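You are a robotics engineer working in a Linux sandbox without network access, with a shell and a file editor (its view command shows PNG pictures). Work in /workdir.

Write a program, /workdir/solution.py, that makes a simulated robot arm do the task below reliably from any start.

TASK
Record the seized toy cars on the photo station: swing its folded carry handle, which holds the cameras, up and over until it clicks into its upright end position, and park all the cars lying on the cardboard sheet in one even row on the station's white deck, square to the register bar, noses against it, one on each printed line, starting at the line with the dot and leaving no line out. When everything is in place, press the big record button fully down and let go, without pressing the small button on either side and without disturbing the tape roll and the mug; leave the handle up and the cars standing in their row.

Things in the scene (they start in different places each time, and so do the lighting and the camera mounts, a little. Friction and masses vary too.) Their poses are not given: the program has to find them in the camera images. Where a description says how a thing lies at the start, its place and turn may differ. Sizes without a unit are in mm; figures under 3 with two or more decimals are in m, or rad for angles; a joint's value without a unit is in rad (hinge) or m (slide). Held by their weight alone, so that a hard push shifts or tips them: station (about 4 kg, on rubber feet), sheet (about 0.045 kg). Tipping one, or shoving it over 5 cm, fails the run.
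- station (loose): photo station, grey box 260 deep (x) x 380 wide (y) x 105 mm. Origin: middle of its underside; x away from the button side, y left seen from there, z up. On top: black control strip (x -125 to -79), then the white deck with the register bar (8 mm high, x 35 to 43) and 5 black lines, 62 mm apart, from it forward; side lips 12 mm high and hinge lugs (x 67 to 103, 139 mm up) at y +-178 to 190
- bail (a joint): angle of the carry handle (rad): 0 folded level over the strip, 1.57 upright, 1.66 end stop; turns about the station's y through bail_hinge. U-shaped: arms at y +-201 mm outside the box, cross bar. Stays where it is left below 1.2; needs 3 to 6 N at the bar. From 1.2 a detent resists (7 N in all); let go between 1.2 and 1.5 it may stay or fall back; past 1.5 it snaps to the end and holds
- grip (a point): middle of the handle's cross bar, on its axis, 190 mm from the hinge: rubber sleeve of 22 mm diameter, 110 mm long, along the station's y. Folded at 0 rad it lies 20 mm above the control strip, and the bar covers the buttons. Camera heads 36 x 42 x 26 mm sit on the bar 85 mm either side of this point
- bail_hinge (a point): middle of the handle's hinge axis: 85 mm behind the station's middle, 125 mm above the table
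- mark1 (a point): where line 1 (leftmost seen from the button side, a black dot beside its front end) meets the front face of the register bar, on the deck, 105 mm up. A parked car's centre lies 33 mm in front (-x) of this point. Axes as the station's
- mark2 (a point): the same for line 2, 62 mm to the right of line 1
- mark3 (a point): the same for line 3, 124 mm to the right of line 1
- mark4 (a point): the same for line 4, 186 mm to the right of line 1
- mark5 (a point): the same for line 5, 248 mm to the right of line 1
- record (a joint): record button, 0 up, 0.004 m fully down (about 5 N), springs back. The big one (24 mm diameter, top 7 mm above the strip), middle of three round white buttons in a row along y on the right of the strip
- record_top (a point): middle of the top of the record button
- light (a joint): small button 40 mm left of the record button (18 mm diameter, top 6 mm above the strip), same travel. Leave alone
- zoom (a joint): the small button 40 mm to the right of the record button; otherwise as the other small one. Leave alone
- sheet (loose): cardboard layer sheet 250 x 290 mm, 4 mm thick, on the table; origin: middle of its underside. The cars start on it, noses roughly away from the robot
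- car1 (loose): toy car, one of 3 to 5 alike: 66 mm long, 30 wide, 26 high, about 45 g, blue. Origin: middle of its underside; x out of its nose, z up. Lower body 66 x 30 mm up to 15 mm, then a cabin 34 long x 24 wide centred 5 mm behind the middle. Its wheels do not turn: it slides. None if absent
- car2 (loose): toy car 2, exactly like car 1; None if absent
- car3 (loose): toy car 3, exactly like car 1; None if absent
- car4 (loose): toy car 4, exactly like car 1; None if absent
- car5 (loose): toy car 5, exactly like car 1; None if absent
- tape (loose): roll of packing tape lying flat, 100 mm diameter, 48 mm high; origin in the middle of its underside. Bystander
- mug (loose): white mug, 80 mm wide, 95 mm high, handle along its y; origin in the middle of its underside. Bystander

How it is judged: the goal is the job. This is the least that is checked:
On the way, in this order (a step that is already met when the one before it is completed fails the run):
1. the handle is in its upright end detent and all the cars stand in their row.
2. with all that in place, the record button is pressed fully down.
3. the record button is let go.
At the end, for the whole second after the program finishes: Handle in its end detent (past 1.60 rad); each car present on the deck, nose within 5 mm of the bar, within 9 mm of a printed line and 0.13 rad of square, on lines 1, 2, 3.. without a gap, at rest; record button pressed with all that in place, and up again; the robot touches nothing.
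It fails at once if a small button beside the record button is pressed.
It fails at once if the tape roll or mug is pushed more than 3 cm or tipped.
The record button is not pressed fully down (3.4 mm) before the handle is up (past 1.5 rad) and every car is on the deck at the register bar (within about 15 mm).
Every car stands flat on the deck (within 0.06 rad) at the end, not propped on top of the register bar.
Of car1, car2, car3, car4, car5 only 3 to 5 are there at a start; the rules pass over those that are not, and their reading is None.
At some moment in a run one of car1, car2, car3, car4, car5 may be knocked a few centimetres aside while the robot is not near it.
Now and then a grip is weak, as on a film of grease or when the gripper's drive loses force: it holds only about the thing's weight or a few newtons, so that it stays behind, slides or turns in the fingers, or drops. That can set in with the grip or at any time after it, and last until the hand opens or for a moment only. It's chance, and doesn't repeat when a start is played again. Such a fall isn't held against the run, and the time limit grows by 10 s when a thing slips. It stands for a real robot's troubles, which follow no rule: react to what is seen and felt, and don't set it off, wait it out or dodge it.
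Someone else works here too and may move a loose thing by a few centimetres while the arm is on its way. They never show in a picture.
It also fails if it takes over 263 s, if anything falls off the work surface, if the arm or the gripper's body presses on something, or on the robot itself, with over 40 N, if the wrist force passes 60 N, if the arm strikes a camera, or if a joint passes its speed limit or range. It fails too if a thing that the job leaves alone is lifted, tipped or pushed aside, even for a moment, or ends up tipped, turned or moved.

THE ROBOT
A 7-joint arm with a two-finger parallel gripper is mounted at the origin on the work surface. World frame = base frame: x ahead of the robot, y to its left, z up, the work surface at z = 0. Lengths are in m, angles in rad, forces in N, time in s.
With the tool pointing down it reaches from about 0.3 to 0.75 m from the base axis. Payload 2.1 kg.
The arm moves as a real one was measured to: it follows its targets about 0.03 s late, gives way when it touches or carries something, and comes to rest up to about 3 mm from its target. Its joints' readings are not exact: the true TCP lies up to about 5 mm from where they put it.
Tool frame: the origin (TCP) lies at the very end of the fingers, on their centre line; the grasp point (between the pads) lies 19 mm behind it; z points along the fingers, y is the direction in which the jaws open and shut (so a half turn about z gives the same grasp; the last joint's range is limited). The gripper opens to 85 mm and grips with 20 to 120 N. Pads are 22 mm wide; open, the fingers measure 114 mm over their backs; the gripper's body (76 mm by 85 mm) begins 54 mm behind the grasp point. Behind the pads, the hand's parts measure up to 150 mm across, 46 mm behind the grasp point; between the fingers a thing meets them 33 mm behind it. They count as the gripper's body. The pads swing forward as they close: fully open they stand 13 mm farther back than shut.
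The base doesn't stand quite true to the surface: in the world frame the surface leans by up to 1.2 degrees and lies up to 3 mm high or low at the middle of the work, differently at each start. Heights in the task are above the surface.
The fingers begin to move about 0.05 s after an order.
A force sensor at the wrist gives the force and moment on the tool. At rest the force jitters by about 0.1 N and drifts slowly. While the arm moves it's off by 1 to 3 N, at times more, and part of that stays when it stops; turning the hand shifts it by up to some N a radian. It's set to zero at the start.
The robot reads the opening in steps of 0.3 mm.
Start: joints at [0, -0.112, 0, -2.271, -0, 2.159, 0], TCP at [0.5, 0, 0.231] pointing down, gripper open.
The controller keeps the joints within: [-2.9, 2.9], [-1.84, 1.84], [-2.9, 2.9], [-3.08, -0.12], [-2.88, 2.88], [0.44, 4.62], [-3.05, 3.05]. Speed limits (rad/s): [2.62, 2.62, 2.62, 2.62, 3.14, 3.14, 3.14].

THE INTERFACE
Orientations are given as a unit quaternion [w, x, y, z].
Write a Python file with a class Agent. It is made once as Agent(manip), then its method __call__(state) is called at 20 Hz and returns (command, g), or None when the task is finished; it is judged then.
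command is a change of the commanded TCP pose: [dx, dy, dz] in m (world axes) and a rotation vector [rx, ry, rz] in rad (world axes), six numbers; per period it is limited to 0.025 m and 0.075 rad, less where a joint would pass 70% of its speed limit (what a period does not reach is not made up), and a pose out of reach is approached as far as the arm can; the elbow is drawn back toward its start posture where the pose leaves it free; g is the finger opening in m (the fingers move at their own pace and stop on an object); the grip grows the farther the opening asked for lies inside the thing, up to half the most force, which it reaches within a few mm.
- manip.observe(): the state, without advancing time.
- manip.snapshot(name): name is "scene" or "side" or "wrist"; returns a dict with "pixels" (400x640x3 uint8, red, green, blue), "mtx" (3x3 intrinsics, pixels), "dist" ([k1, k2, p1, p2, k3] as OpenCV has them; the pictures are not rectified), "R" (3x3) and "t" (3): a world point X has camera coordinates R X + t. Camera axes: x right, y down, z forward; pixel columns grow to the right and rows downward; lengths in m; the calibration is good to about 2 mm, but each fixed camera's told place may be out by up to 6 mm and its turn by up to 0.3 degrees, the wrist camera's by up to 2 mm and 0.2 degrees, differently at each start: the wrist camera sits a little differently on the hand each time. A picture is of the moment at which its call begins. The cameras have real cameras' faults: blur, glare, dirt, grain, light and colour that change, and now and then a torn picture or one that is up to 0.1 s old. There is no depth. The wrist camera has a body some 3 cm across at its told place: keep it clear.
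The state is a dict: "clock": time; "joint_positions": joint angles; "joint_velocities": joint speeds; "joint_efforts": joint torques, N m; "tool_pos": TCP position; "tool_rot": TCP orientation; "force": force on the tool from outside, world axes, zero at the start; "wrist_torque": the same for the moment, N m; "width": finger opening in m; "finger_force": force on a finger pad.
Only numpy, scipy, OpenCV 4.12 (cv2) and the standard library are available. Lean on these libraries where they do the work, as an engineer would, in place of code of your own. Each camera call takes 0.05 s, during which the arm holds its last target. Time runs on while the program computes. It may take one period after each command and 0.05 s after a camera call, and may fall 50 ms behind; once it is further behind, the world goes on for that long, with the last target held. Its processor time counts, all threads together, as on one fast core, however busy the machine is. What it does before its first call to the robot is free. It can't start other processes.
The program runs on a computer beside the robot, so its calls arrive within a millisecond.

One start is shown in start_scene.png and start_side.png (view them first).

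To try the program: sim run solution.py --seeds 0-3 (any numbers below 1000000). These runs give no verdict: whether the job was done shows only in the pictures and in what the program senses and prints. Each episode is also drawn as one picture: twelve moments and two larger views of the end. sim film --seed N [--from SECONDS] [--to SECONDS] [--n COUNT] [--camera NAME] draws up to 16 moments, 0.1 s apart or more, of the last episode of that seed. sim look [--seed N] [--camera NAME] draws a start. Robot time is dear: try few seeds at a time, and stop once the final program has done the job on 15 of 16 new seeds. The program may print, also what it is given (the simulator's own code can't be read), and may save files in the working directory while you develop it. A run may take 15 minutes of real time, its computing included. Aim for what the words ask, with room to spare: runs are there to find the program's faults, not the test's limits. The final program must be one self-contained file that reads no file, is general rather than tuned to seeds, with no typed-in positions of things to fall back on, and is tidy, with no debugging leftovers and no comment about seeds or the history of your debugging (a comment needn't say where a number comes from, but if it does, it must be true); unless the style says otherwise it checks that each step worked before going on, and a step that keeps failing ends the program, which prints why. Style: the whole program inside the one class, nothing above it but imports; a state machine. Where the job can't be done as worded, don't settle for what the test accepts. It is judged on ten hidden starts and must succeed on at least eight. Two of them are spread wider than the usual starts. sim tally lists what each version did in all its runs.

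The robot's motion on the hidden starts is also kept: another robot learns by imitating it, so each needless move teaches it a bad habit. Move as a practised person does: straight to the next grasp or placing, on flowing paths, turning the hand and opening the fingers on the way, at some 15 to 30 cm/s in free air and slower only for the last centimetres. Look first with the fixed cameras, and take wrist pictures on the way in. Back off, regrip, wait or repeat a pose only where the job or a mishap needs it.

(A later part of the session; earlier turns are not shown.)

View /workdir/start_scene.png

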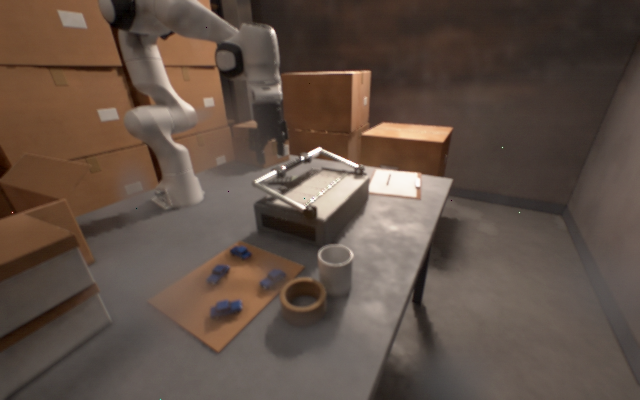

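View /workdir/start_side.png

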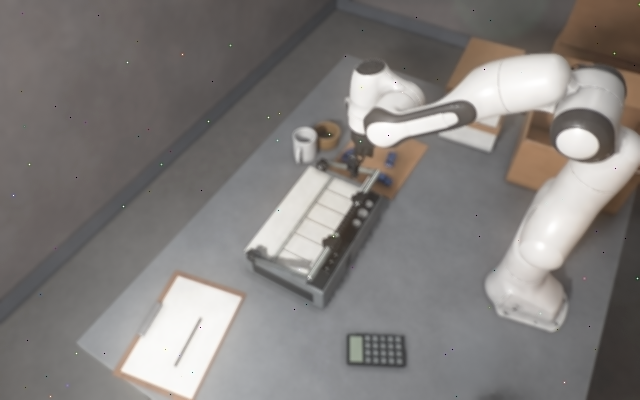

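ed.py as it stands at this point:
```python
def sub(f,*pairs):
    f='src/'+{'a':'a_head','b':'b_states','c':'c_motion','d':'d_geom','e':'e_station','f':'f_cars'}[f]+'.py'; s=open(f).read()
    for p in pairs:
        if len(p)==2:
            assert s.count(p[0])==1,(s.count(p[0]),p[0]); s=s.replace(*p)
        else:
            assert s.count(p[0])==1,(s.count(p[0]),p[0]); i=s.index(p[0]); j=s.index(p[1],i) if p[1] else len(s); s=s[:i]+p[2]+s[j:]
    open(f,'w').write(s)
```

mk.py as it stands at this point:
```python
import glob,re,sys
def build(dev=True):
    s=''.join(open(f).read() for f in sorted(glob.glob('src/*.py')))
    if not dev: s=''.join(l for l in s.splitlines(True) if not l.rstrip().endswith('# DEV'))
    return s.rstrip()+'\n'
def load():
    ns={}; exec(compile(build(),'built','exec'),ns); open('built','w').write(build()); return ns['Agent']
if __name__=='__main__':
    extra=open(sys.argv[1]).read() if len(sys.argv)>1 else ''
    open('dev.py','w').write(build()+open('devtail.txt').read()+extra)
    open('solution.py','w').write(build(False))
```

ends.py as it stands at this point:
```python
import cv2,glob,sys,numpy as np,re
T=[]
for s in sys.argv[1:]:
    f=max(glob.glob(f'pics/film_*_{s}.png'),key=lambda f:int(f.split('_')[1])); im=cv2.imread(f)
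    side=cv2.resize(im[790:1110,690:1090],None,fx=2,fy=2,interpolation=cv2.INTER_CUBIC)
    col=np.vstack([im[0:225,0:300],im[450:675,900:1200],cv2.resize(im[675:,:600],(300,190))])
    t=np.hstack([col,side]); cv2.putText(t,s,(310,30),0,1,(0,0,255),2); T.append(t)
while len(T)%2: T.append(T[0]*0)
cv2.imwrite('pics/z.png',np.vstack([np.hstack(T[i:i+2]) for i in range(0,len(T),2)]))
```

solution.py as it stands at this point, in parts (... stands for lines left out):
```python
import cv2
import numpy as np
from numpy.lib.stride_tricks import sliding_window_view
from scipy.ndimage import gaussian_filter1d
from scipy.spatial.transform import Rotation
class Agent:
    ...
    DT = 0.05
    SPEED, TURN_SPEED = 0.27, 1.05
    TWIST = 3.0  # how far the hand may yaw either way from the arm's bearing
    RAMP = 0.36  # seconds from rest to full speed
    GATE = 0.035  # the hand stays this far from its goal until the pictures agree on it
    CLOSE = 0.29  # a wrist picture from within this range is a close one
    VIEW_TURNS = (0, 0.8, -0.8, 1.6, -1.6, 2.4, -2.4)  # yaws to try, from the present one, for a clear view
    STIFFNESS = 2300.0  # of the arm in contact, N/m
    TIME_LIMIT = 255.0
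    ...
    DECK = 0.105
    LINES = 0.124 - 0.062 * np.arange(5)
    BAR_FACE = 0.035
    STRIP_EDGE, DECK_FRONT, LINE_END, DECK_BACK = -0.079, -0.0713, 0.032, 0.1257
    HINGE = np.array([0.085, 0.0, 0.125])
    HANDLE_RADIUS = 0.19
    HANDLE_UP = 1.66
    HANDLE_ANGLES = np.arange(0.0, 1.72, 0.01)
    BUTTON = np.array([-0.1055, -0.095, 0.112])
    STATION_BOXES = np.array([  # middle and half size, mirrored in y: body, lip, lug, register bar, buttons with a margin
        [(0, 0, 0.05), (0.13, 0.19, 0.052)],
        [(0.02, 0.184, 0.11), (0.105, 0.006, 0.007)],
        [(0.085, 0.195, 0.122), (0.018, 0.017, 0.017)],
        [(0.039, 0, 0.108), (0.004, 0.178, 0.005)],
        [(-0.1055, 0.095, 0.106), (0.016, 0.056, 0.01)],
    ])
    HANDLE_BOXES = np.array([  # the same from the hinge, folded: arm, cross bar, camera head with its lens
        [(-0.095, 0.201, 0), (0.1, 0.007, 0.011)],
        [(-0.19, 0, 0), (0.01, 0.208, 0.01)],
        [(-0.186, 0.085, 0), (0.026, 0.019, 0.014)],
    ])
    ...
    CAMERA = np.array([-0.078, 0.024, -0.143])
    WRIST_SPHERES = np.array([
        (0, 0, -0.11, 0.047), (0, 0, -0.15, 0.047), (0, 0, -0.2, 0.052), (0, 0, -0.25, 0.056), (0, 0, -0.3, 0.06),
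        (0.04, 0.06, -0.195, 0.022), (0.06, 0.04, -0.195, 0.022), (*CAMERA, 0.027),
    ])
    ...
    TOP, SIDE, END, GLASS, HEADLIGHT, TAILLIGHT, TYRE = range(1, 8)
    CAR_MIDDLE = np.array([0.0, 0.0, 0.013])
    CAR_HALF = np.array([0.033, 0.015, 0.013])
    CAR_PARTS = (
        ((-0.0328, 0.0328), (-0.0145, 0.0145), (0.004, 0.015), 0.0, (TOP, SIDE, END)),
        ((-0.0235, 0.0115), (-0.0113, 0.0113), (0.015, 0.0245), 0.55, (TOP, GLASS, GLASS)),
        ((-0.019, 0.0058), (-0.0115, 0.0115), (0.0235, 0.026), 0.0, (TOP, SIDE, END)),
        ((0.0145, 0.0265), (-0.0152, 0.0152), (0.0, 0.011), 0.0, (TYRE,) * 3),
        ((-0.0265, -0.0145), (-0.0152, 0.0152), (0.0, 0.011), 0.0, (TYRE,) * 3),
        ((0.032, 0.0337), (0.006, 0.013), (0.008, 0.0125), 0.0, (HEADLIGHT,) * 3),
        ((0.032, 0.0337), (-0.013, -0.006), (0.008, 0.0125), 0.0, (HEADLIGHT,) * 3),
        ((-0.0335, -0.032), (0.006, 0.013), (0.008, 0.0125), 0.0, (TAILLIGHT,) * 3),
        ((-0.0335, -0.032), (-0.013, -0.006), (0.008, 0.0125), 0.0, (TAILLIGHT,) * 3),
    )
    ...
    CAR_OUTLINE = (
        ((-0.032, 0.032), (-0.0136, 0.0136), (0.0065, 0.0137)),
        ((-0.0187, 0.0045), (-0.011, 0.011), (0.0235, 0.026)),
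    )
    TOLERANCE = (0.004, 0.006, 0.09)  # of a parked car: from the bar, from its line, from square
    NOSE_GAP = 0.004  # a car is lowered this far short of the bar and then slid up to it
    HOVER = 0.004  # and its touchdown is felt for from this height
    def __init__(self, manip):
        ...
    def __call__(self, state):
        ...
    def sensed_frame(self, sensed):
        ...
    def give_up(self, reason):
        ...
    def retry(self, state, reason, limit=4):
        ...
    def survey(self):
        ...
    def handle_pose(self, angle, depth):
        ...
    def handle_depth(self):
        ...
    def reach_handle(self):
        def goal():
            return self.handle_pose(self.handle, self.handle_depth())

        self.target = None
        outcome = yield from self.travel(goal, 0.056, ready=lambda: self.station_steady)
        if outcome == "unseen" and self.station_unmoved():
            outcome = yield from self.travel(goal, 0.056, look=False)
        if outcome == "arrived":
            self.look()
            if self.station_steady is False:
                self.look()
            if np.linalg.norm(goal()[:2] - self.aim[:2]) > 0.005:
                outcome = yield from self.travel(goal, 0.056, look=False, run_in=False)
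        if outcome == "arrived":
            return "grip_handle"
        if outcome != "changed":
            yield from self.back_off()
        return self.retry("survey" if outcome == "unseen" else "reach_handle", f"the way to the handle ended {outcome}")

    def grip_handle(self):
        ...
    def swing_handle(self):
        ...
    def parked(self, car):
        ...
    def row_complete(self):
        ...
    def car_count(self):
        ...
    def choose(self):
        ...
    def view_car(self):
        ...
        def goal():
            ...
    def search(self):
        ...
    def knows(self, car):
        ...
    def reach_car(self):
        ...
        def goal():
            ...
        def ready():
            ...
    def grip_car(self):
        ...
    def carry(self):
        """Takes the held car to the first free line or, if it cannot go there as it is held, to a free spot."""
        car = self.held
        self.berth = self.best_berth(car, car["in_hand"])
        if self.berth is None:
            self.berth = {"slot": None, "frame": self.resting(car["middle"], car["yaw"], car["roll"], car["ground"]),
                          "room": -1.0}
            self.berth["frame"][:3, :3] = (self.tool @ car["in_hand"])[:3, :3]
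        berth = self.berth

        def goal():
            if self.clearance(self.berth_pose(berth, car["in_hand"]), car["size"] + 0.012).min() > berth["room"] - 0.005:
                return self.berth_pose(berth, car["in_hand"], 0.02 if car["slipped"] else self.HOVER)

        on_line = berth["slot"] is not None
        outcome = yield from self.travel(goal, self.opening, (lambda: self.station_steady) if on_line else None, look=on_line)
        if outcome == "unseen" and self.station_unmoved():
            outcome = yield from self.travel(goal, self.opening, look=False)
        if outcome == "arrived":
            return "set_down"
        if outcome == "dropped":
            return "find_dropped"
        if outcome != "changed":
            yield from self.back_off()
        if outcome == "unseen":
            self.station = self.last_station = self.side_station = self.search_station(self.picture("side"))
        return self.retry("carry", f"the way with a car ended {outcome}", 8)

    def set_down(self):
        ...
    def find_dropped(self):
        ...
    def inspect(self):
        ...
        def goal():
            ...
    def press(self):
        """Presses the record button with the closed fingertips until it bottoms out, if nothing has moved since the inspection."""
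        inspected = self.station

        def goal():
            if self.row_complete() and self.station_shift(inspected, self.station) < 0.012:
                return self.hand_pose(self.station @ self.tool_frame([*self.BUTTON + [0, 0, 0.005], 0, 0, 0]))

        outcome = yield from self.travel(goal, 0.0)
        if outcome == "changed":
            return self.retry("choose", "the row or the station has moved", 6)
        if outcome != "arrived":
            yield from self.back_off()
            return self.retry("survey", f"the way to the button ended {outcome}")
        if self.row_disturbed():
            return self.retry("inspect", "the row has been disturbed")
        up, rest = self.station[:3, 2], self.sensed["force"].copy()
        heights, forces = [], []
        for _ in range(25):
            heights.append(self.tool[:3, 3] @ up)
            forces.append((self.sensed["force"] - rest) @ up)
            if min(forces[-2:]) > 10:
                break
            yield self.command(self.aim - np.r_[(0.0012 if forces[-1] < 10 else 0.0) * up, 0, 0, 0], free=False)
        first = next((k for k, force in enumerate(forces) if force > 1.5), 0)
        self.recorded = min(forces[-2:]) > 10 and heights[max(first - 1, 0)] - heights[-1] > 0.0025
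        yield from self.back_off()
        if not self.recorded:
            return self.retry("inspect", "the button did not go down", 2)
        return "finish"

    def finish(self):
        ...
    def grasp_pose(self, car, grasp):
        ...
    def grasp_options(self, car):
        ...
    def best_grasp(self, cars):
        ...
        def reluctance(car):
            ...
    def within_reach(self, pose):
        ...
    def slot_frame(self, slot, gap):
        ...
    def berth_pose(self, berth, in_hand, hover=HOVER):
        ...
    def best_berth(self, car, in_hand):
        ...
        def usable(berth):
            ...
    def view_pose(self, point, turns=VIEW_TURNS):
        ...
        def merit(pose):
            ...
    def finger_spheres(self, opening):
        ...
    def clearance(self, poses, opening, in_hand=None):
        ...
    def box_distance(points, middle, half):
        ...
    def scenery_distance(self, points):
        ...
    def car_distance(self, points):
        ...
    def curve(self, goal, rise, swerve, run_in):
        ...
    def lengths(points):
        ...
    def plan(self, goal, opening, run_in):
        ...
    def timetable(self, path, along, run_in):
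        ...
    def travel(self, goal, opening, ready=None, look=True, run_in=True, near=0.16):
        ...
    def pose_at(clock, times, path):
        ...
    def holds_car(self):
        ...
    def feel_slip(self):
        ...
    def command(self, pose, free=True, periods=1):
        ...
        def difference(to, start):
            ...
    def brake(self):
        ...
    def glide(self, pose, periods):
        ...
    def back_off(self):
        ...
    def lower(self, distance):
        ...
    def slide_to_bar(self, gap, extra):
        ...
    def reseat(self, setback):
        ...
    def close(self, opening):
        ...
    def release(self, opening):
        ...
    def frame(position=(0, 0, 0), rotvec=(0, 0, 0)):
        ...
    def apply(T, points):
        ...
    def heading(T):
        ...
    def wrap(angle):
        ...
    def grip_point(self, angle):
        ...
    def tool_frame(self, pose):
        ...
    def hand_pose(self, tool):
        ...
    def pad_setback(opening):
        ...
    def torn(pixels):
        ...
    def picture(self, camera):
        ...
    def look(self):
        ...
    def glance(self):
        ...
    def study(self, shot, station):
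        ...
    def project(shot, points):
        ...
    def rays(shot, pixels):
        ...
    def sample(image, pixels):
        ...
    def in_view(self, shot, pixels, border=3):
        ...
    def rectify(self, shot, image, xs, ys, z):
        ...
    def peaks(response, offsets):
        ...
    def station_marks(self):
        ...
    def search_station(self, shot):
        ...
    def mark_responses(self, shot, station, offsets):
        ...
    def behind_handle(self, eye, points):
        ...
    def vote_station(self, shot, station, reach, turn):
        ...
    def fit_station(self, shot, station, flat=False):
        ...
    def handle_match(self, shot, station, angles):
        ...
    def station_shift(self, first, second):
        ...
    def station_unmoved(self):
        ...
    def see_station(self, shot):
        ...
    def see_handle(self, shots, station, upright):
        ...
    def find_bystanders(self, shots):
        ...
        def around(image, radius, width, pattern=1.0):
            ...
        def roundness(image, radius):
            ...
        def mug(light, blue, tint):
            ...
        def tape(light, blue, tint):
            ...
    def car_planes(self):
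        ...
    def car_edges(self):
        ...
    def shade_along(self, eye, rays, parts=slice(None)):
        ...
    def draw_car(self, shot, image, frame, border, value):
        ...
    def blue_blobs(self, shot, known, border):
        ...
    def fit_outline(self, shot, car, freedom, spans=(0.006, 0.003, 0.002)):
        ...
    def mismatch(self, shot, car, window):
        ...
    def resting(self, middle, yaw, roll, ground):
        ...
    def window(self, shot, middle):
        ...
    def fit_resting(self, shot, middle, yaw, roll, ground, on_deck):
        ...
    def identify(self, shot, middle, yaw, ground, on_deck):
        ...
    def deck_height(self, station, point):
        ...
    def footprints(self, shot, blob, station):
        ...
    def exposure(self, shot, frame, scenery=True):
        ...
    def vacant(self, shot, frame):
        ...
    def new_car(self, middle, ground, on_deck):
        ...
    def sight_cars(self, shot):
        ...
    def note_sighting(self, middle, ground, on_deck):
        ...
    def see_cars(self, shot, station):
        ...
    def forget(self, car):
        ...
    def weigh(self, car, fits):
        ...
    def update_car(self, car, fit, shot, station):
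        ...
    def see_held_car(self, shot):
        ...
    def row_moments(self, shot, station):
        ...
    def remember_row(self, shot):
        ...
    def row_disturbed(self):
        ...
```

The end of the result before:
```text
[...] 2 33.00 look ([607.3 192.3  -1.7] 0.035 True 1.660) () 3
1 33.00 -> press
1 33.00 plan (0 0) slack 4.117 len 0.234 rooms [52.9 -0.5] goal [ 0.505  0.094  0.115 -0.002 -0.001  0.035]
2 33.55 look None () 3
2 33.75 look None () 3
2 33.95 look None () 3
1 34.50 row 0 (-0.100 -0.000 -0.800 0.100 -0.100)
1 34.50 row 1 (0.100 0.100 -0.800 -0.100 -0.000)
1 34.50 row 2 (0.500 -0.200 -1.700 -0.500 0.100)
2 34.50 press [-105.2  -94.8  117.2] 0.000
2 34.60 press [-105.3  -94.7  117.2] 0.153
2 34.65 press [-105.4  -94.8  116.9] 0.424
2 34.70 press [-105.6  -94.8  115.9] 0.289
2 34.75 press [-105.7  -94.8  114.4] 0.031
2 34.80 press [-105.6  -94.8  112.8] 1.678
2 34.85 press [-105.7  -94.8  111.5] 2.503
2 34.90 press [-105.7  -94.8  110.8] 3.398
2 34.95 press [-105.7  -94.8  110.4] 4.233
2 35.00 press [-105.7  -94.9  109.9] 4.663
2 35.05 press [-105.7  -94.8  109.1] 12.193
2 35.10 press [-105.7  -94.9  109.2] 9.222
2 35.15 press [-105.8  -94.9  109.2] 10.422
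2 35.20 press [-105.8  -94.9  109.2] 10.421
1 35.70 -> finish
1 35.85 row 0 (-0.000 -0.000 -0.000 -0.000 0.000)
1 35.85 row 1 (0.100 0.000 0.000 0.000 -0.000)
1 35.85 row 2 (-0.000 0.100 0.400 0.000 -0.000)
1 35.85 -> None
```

```bash
cd /workdir && python3 - <<'E'
from ed import sub
sub('b',("Presses the record button with the closed fingertips until it bottoms out, if nothing has moved since the inspection.","If nothing has moved since the inspection, presses the record button until it bottoms out."))
E
python3 mk.py; md5sum solution.py; sim run solution.py --seeds 124-127 | grep -v drawn; python3 ends.py 124 125 126 127
```

View /workdir/pics/z.png

```text
186955dbf1ff9c763da1d25b0fd4e052  solution.py
seed 124: ran (42.91 s, 0.41 s of it while the program computed)
  peaks (forces smoothed over 0.04 s; joint_speed as a share of its limit): {'wrist_N': 15.21, 'joint_speed': 0.63}; upsets: ['car4 knocked at 24.0 s']
  printed:
    34.9 s: the way with a car ended unseen; trying again.
    Done at 41.6 s: handle up, 3 cars in their row, record pressed.
seed 125: ran (35.99 s, 0.49 s of it while the program computed)
  peaks (forces smoothed over 0.04 s; joint_speed as a share of its limit): {'wrist_N': 18.32, 'joint_speed': 0.62}; upsets: ['station was moved 32 mm at 2.4 s']
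  printed:
    Done at 34.6 s: handle up, 3 cars in their row, record pressed.
seed 126: ran (45.59 s, 0.49 s of it while the program computed)
  peaks (forces smoothed over 0.04 s; joint_speed as a share of its limit): {'wrist_N': 16.25, 'joint_speed': 0.61}; upsets: ['station was moved 18 mm at 2.3 s', 'car1 knocked at 22.1 s']
  printed:
    33.9 s: the car is not as it was; trying again.
    Done at 44.2 s: handle up, 4 cars in their row, record pressed.
seed 127: ran (46.43 s, 0.68 s of it while the program computed)
  peaks (forces smoothed over 0.04 s; joint_speed as a share of its limit): {'wrist_N': 17.88, 'joint_speed': 0.64}; upsets: ['car4 knocked at 27.8 s']
  printed:
    33.7 s: the row is not in order; trying again.
    38.8 s: the way with a car ended unseen; trying again.
    Done at 45.1 s: handle up, 3 cars in their row, record pressed.
4 run
```

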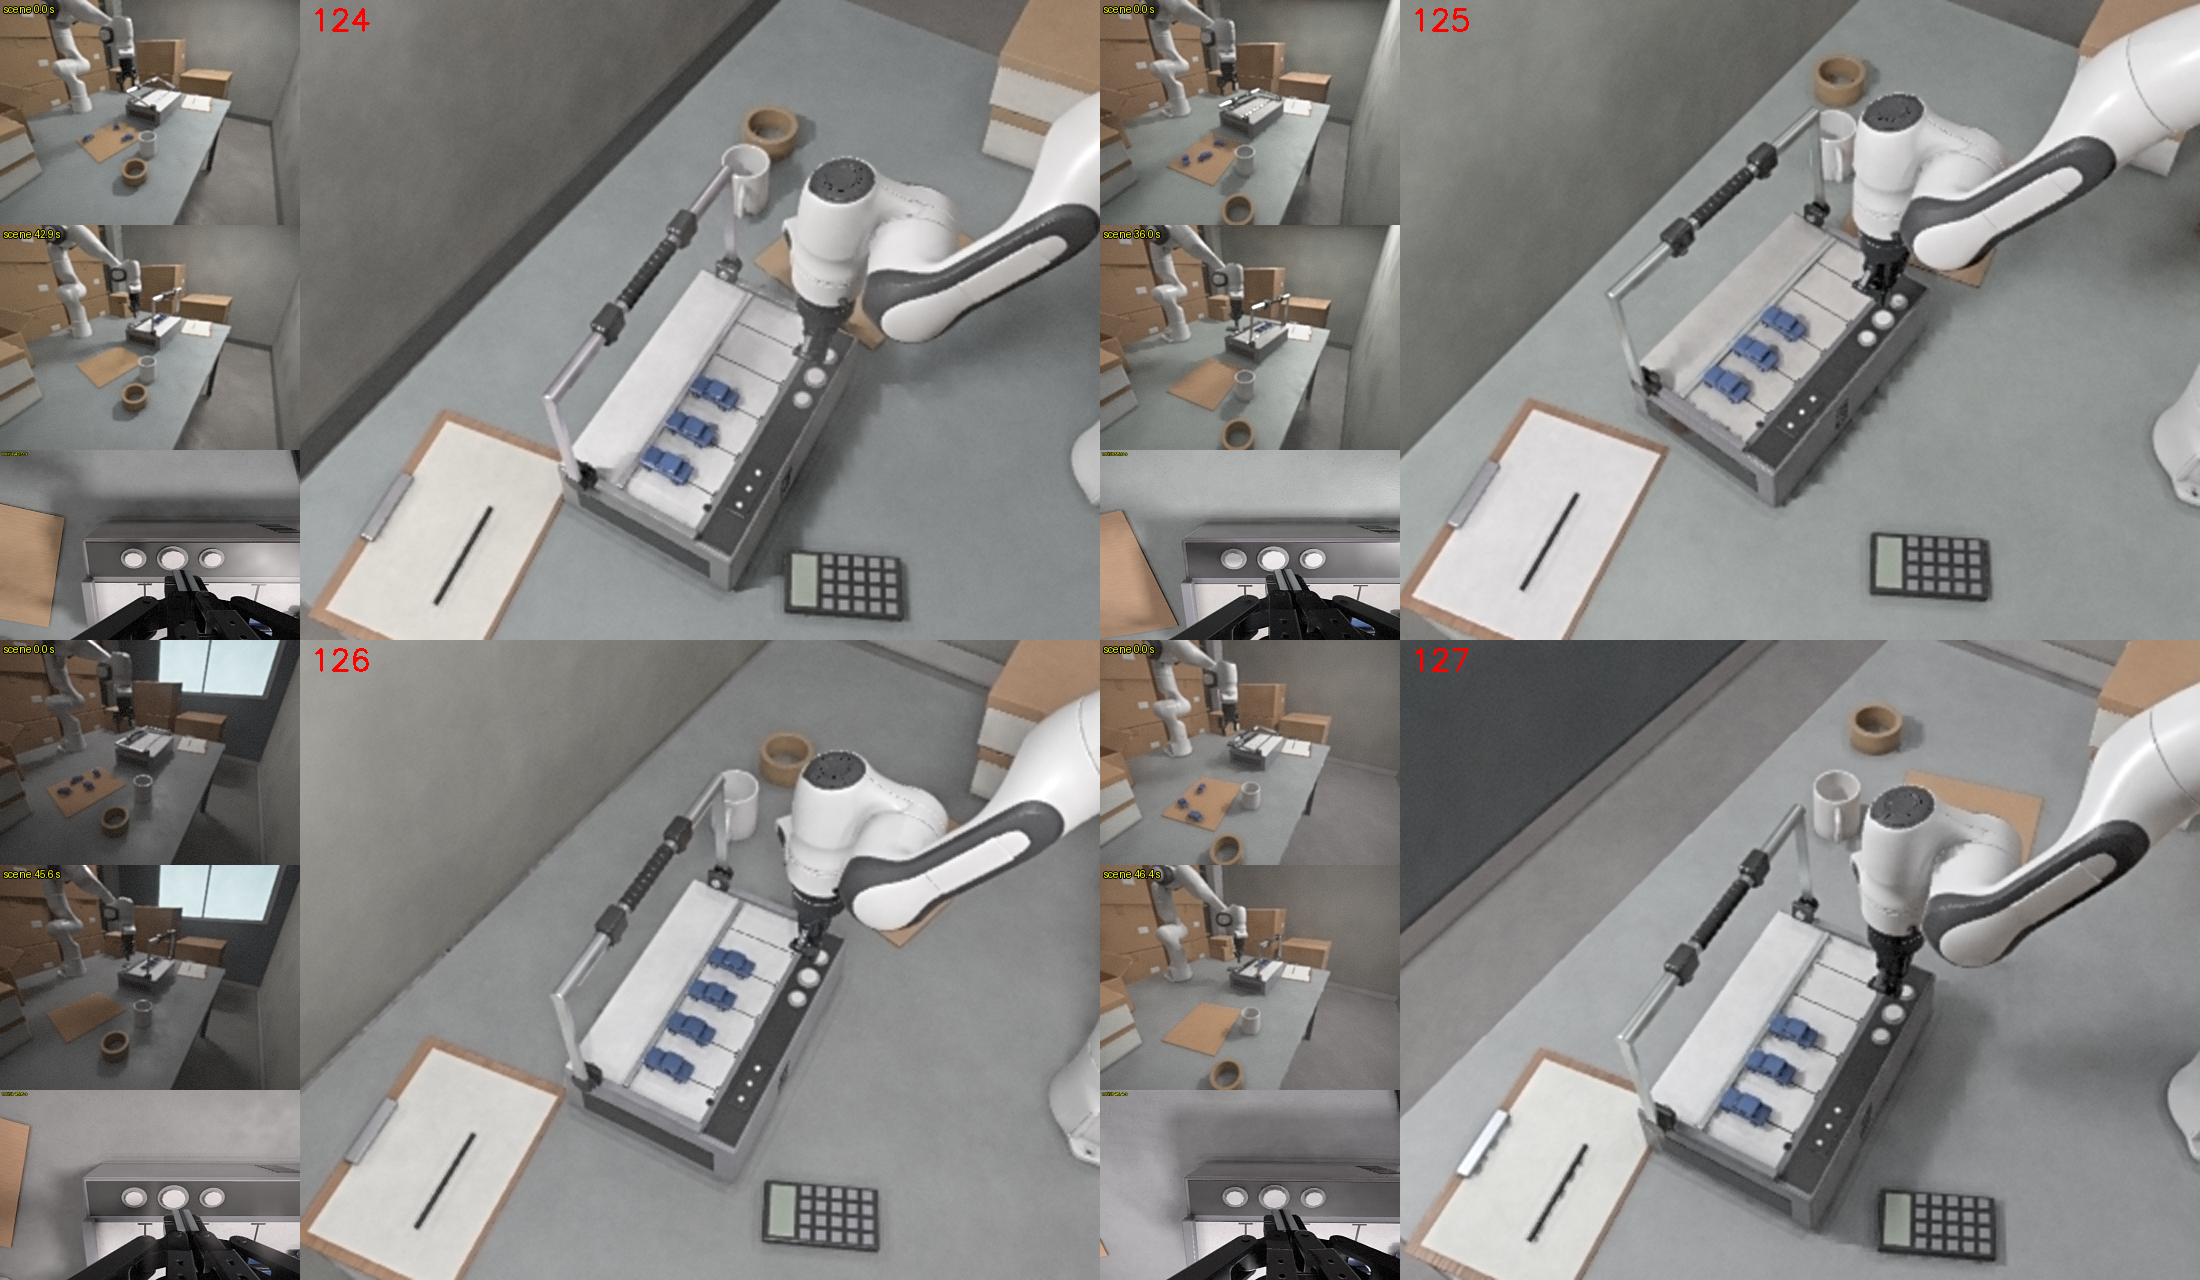

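```bash
cd /workdir && sim film --seed 124 --from 29.5 --to 37.2 --n 12 --camera wrist; sim film --seed 127 --from 33.5 --to 41.2 --n 12 --camera wrist; python3 -c "
import cv2,numpy as np
cv2.imwrite('pics/z.png',np.vstack([cv2.imread('pics/part_4_124.png'),cv2.imread('pics/part_5_127.png')]))"
```

View /workdir/pics/z.png

```text
picture: /workdir/pics/part_4_124.png
picture: /workdir/pics/part_5_127.png
```

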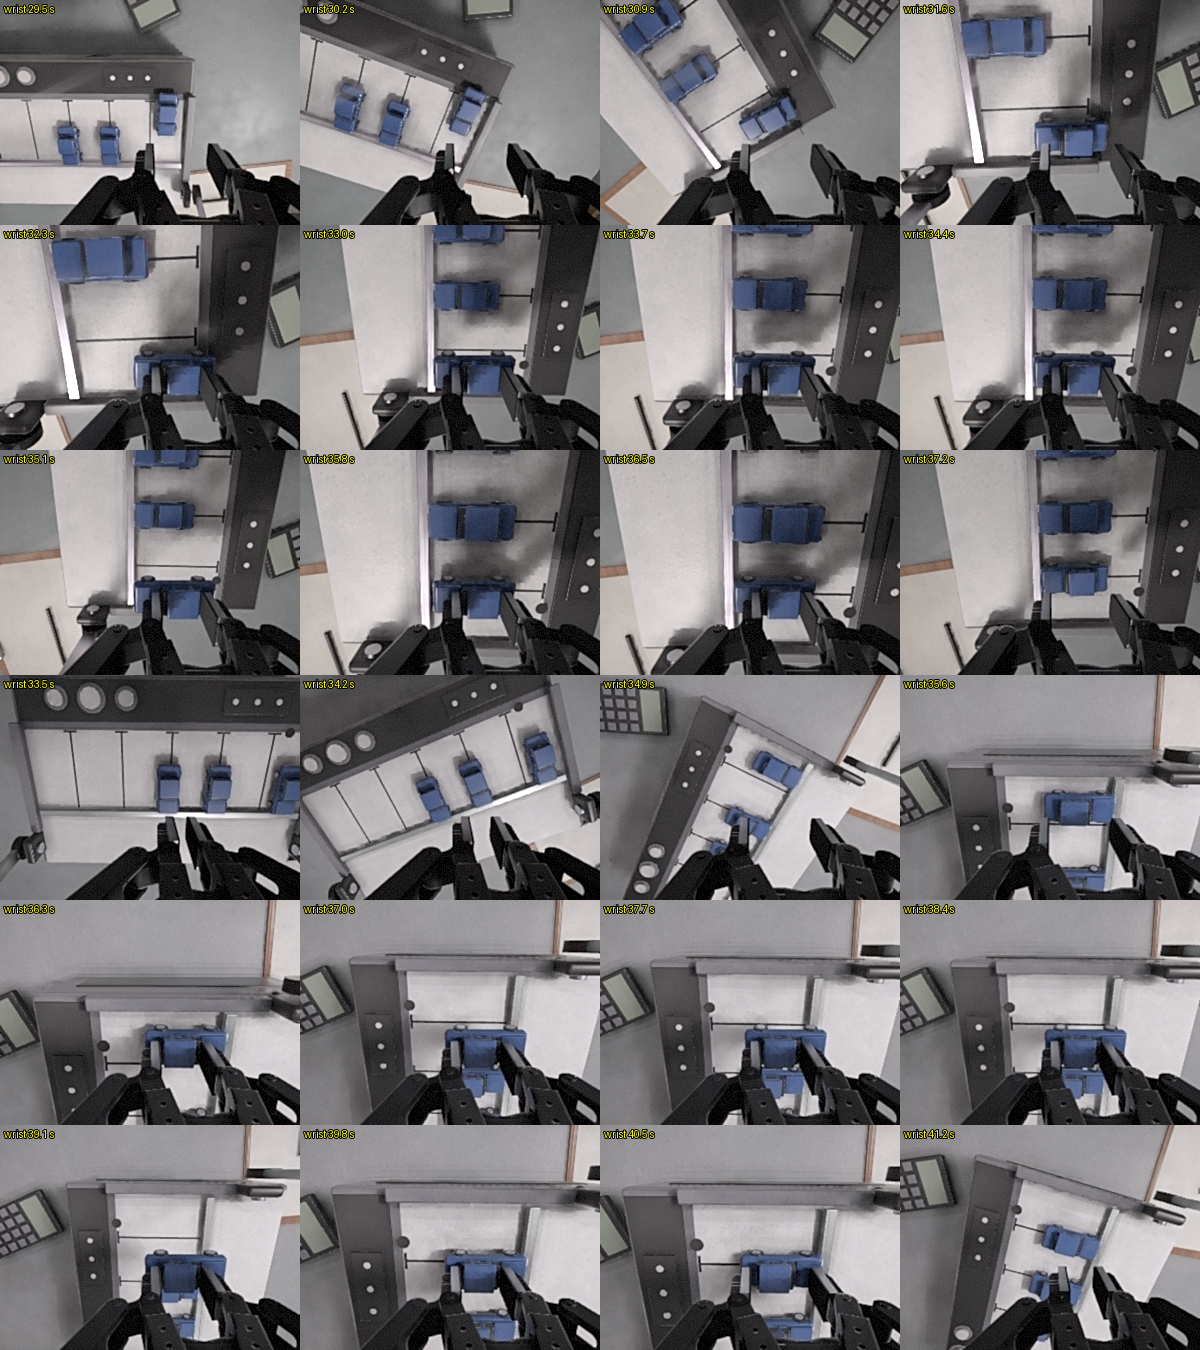

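```bash
cd /workdir && python3 - <<'E'
from ed import sub
sub('b',('''        on_line = berth["slot"] is not None
''','''        if outcome == "unseen" and self.station_unmoved():
            outcome = yield from self.travel(goal, self.opening, look=False)''','''        look = berth["slot"] is not None and not car["on_deck"]  # for a car off the deck, the station has only just been seen
        outcome = yield from self.travel(goal, self.opening, (lambda: self.station_steady) if look else None, look)
'''))
sub('b',("# for a car off the deck, the station has only just been seen","# reaching for a car on the deck has just shown the station"))
E
python3 mk.py; sed -n '/def carry/,/def set_down/p' solution.py; md5sum solution.py; sim run solution.py --seeds 128-131 | grep -v drawn; python3 ends.py 128 129 130 131
```

View /workdir/pics/z.png

```text
    def carry(self):
        """Takes the held car to the first free line or, if it cannot go there as it is held, to a free spot."""
        car = self.held
        self.berth = self.best_berth(car, car["in_hand"])
        if self.berth is None:
            self.berth = {"slot": None, "frame": self.resting(car["middle"], car["yaw"], car["roll"], car["ground"]),
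                          "room": -1.0}
            self.berth["frame"][:3, :3] = (self.tool @ car["in_hand"])[:3, :3]
        berth = self.berth

        def goal():
            if self.clearance(self.berth_pose(berth, car["in_hand"]), car["size"] + 0.012).min() > berth["room"] - 0.005:
                return self.berth_pose(berth, car["in_hand"], 0.02 if car["slipped"] else self.HOVER)

        look = berth["slot"] is not None and not car["on_deck"]  # reaching for a car on the deck has just shown the station
        outcome = yield from self.travel(goal, self.opening, (lambda: self.station_steady) if look else None, look)
        if outcome == "unseen" and self.station_unmoved():
            outcome = yield from self.travel(goal, self.opening, look=False)
        if outcome == "arrived":
            return "set_down"
        if outcome == "dropped":
            return "find_dropped"
        if outcome != "changed":
            yield from self.back_off()
        if outcome == "unseen":
            self.station = self.last_station = self.side_station = self.search_station(self.picture("side"))
        return self.retry("carry", f"the way with a car ended {outcome}", 8)

    def set_down(self):
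b27f1a4e59e870ba1b4875af8660d770  solution.py
seed 128: ran (48.41 s, 0.31 s of it while the program computed)
  peaks (forces smoothed over 0.04 s; joint_speed as a share of its limit): {'wrist_N': 17.59, 'joint_speed': 0.61}
  printed:
    Done at 47.1 s: handle up, 5 cars in their row, record pressed.
seed 129: ran (42.98 s, 0.33 s of it while the program computed)
  peaks (forces smoothed over 0.04 s; joint_speed as a share of its limit): {'wrist_N': 19.42, 'joint_speed': 0.63}
  printed:
    Done at 41.6 s: handle up, 4 cars in their row, record pressed.
seed 130: ran (33.32 s, 0.23 s of it while the program computed)
  peaks (forces smoothed over 0.04 s; joint_speed as a share of its limit): {'wrist_N': 18.04, 'joint_speed': 0.52}; upsets: ['station was moved 34 mm at 0.8 s']
  printed:
    Done at 32.0 s: handle up, 3 cars in their row, record pressed.
seed 131: ran (50.58 s, 0.28 s of it while the program computed)
  peaks (forces smoothed over 0.04 s; joint_speed as a share of its limit): {'wrist_N': 17.06, 'joint_speed': 0.58}
  printed:
    Done at 49.2 s: handle up, 5 cars in their row, record pressed.
4 run
```

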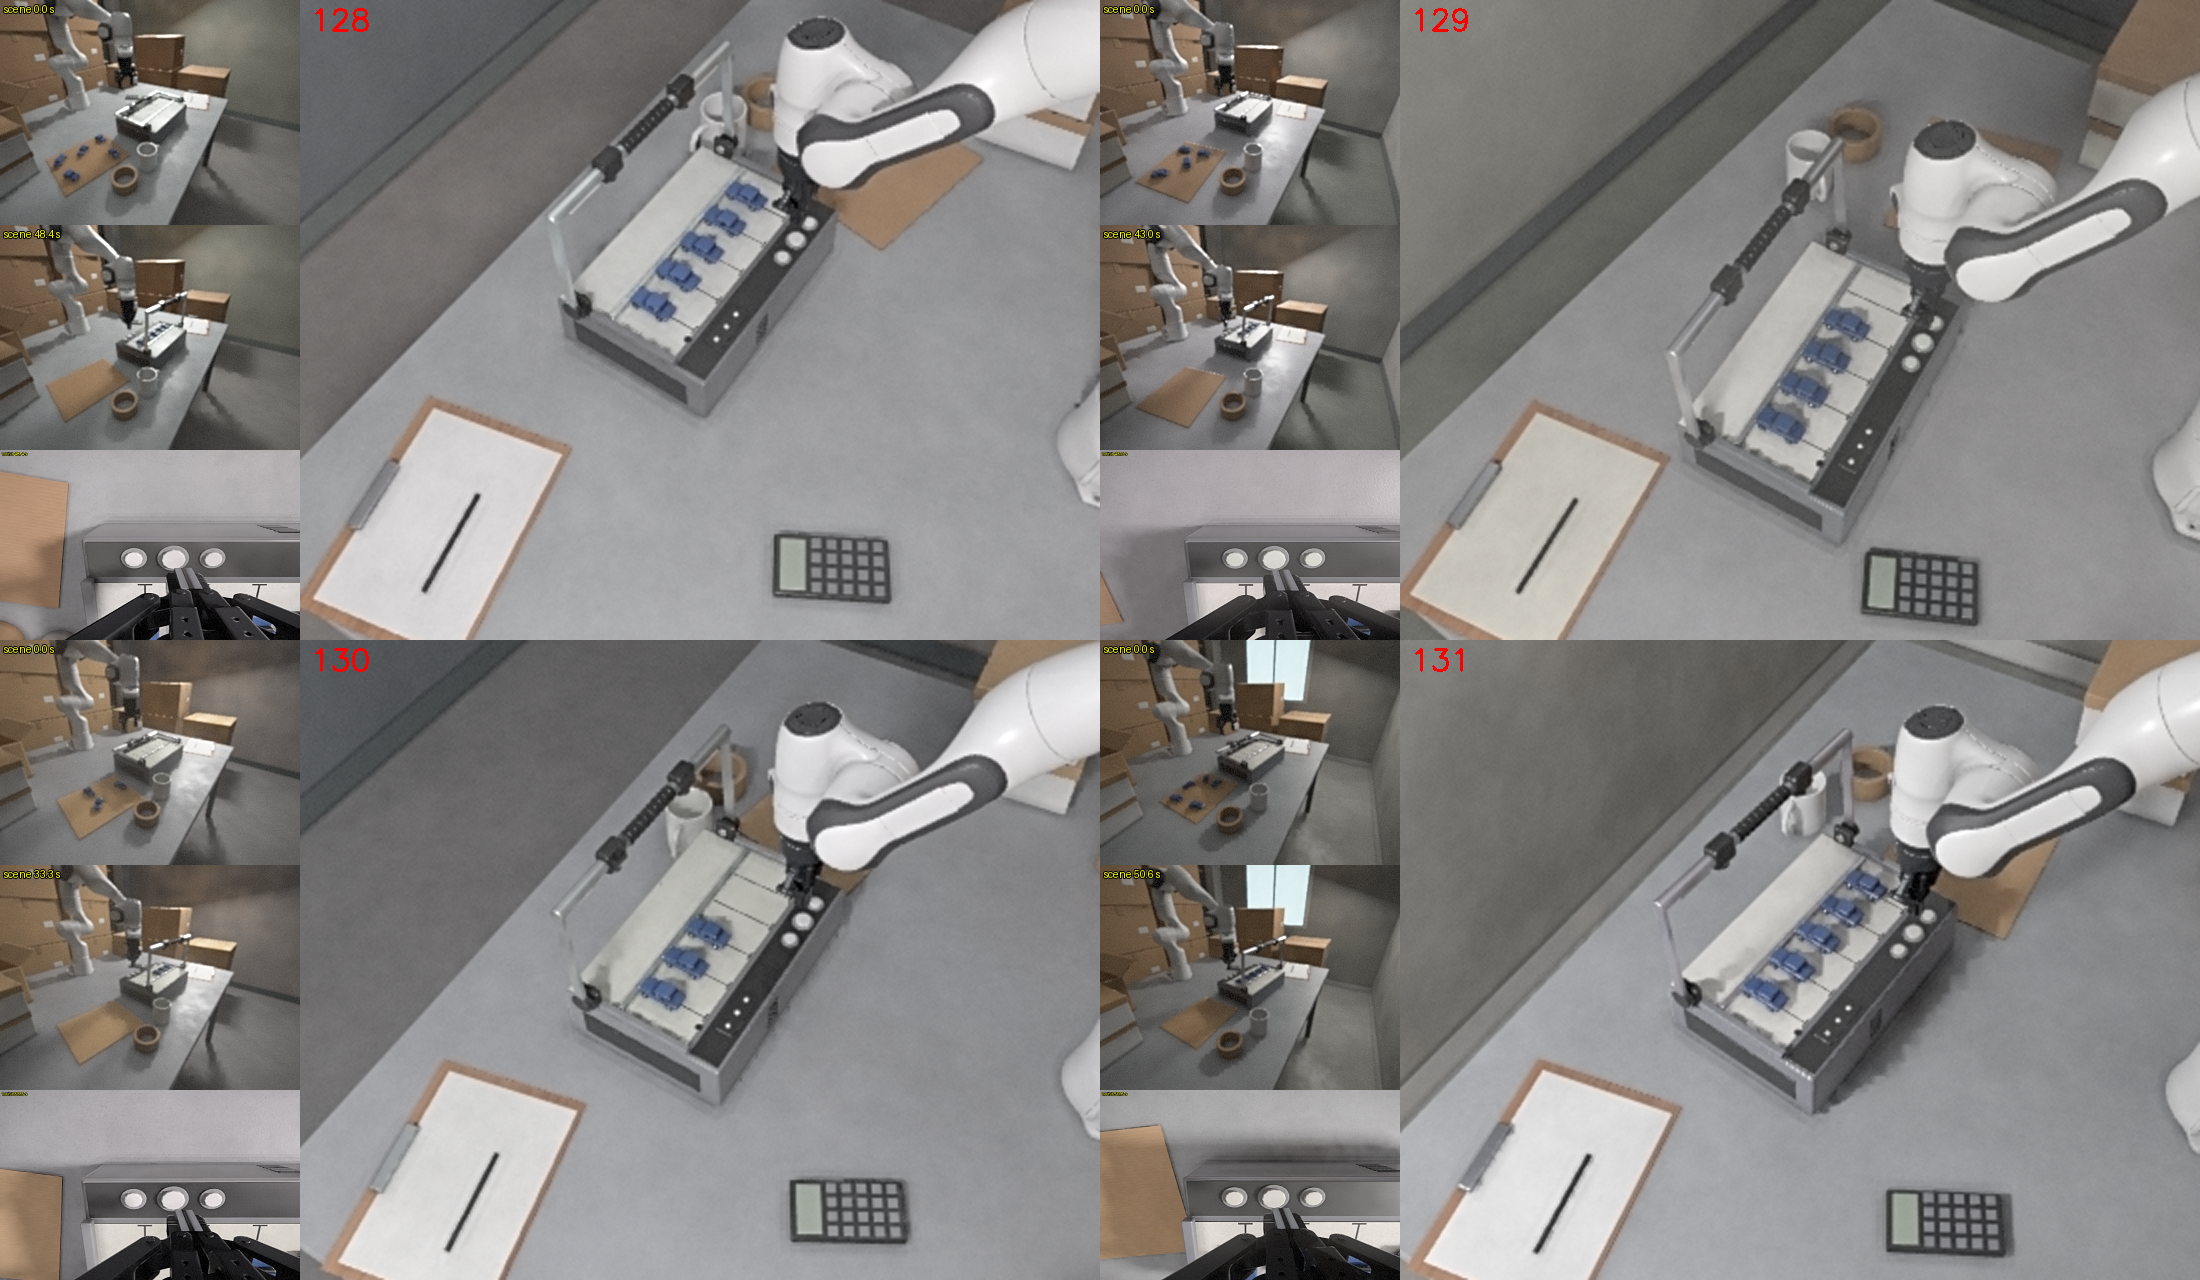

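```bash
cd /workdir && sim run solution.py --seeds 132-135 | grep -v drawn; python3 ends.py 132 133 134 135
```

View /workdir/pics/z.png

```text
seed 132: ran (42.33 s, 0.23 s of it while the program computed)
  peaks (forces smoothed over 0.04 s; joint_speed as a share of its limit): {'wrist_N': 17.13, 'joint_speed': 0.62}
  printed:
    Done at 41.0 s: handle up, 4 cars in their row, record pressed.
seed 133: ran (39.33 s, 0.38 s of it while the program computed)
  peaks (forces smoothed over 0.04 s; joint_speed as a share of its limit): {'wrist_N': 18.07, 'joint_speed': 0.64}; upsets: ['station was moved 21 mm at 1.5 s']
  printed:
    31.1 s: the row is not in order; trying again.
    32.2 s: the way to a car ended bumped; trying again.
    Done at 38.0 s: handle up, 3 cars in their row, record pressed.
seed 134: ran (50.8 s, 0.4 s of it while the program computed)
  peaks (forces smoothed over 0.04 s; joint_speed as a share of its limit): {'wrist_N': 22.54, 'joint_speed': 0.59}; upsets: ['station was moved 31 mm at 2.2 s', 'car3 knocked at 8.8 s']
  printed:
    3.0 s: the way to the handle ended bumped; trying again.
    42.5 s: the car is not as it was; trying again.
    44.1 s: the row or the station has moved; trying again.
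    45.5 s: the car is not as it was; trying again.
    Done at 49.5 s: handle up, 4 cars in their row, record pressed.
seed 135: ran (57.77 s, 0.17 s of it while the program computed)
  peaks (forces smoothed over 0.04 s; joint_speed as a share of its limit): {'wrist_N': 16.57, 'joint_speed': 0.59}; upsets: ['car3 knocked at 39.2 s']
  printed:
    50.2 s: the way to a car ended bumped; trying again.
    51.2 s: the way to a car ended bumped; trying again.
    52.3 s: the way to a car ended bumped; trying again.
    53.3 s: the way to a car ended bumped; trying again.
    54.4 s: the way to a car ended bumped; trying again.
    55.4 s: the way to a car ended bumped; trying again.
    Giving up at 56.5 s: the way to a car ended bumped, 7 times.
4 run
```

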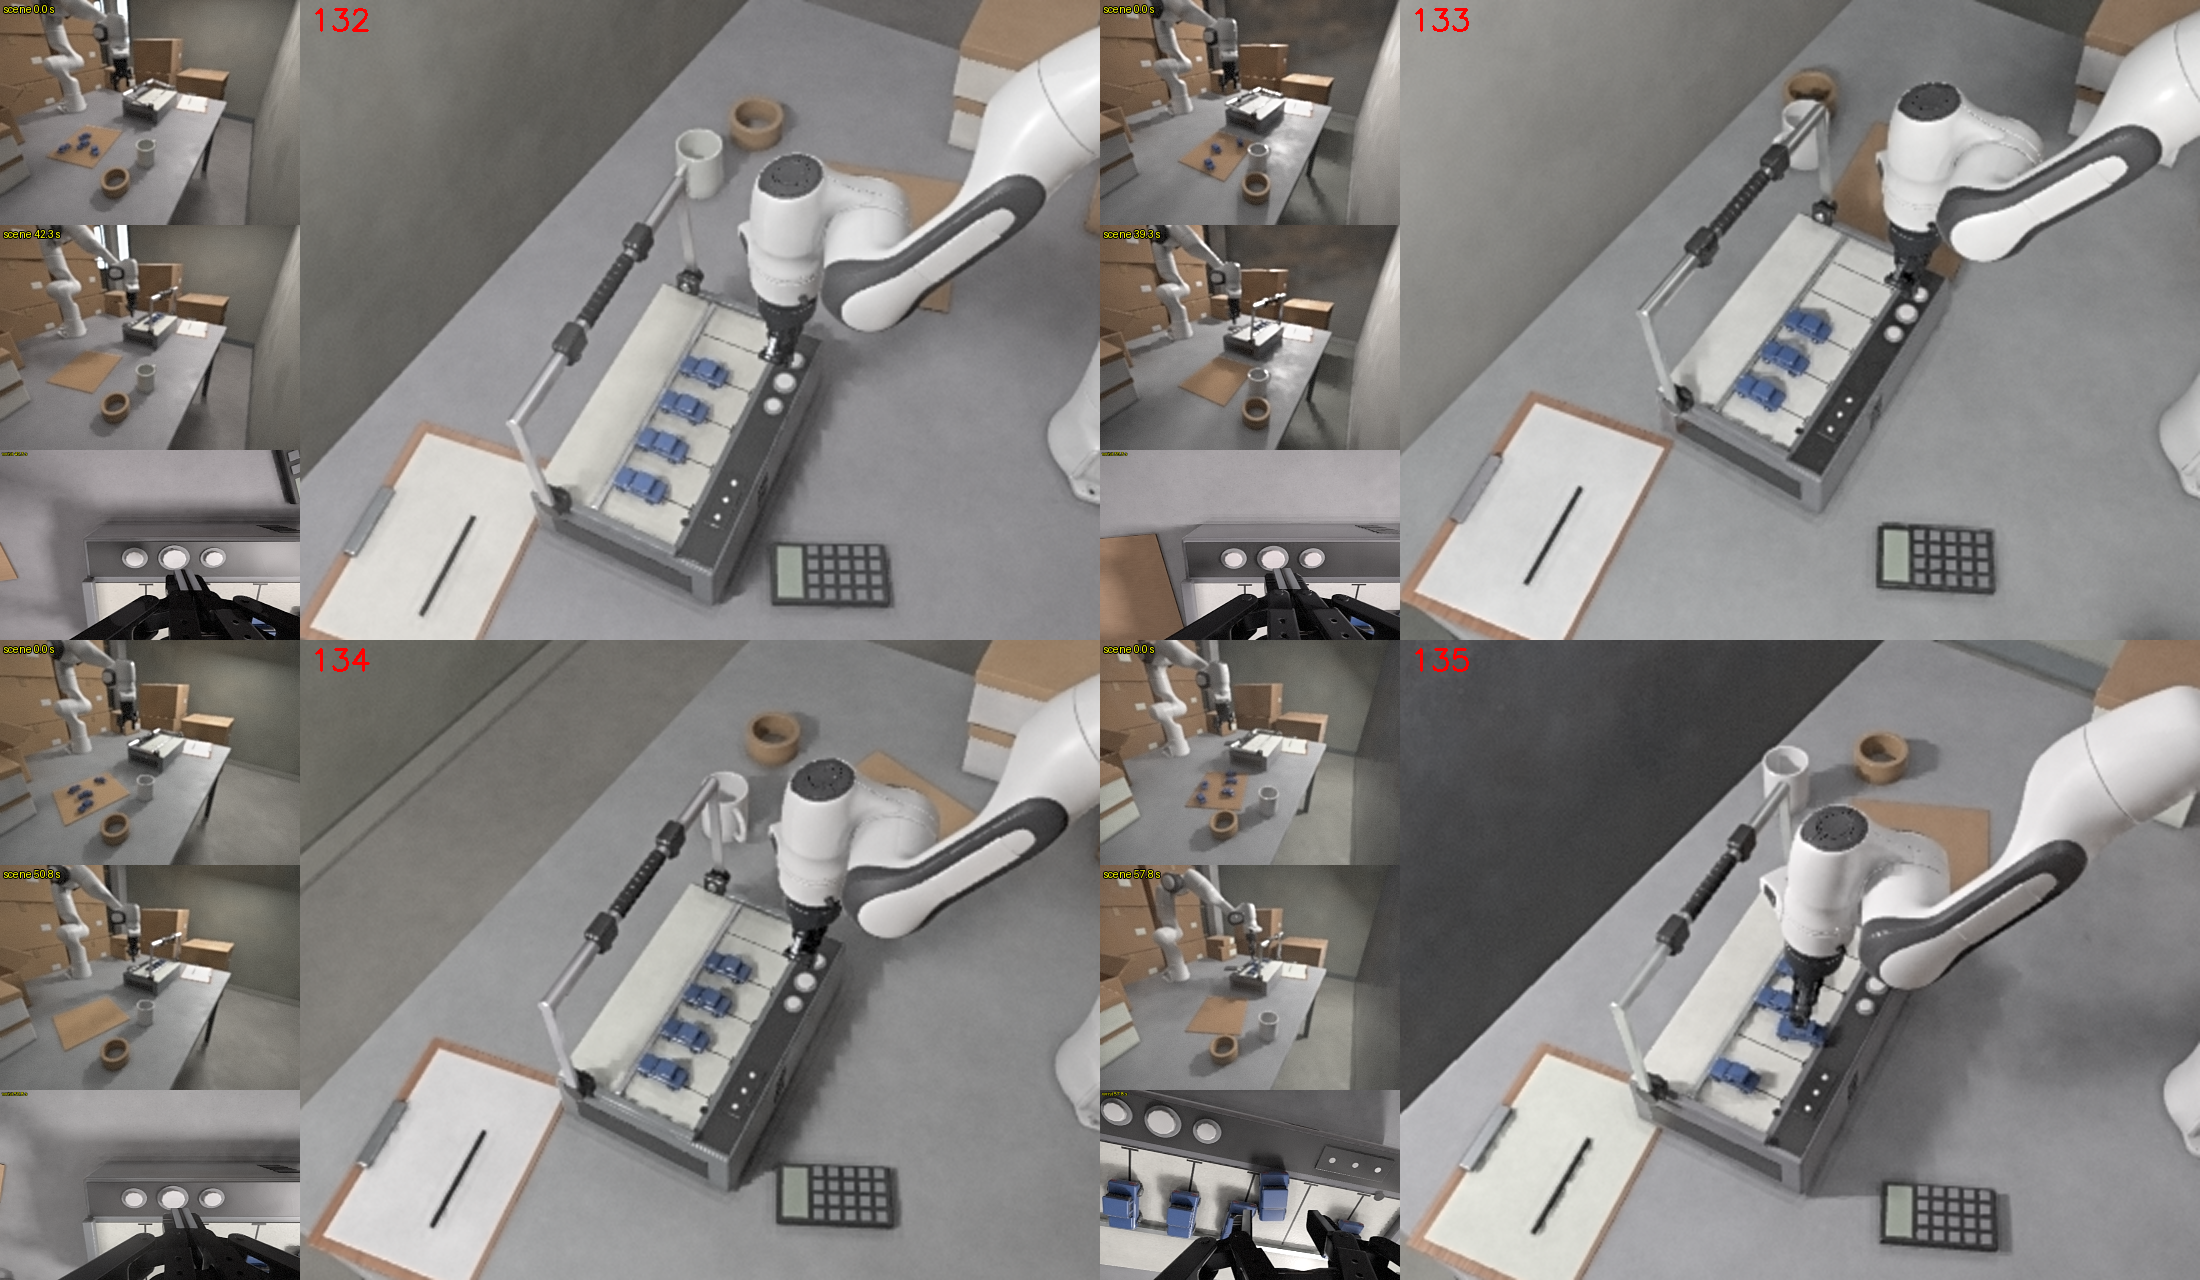

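```bash
cd /workdir && sim run dev.py --seeds 133-135 | grep -v -E 'drawn|peaks'; for k in 27 28 29; do echo == $k; head -2 runs/$k.txt | tail -1 | cut -c1-50; done
```

```text
seed 133: ran (43.01 s, 0.16 s of it while the program computed)
  printed:
    33.7 s: the row is not in order; trying again.
    34.8 s: the way to a car ended bumped; trying again.
    Done at 41.6 s: handle up, 3 cars in their row, record pressed.
    run 27
seed 134: ran (64.8 s, 0.4 s of it while the program computed)
  printed:
    2.9 s: the way to the handle ended bumped; trying again.
    23.0 s: the way with a car ended changed; trying again.
    43.1 s: the row has been disturbed; trying again.
    46.3 s: the row has been disturbed; trying again.
    47.9 s: the row is not in order; trying again.
    51.0 s: the row has been disturbed; trying again.
    52.6 s: the row is not in order; trying again.
    57.2 s: the row has been disturbed; trying again.
    58.6 s: the row is not in order; trying again.
    Done at 63.3 s: handle up, 4 cars in their row, record pressed.
    run 29
seed 135: ran (61.46 s, 0.31 s of it while the program computed)
  printed:
    47.1 s: the row is not in order; trying again.
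    Done at 60.0 s: handle up, 5 cars in their row, record pressed.
    run 28
3 run
== 27
1 0.00 station [0.537 0.215 0.   ] 0.019 (([ 0.788
== 28
1 0.00 station [0.558 0.272 0.   ] 0.118 (([ 0.844
== 29
1 0.00 station [ 0.538  0.255 -0.   ] 0.061 (([ 0.
```

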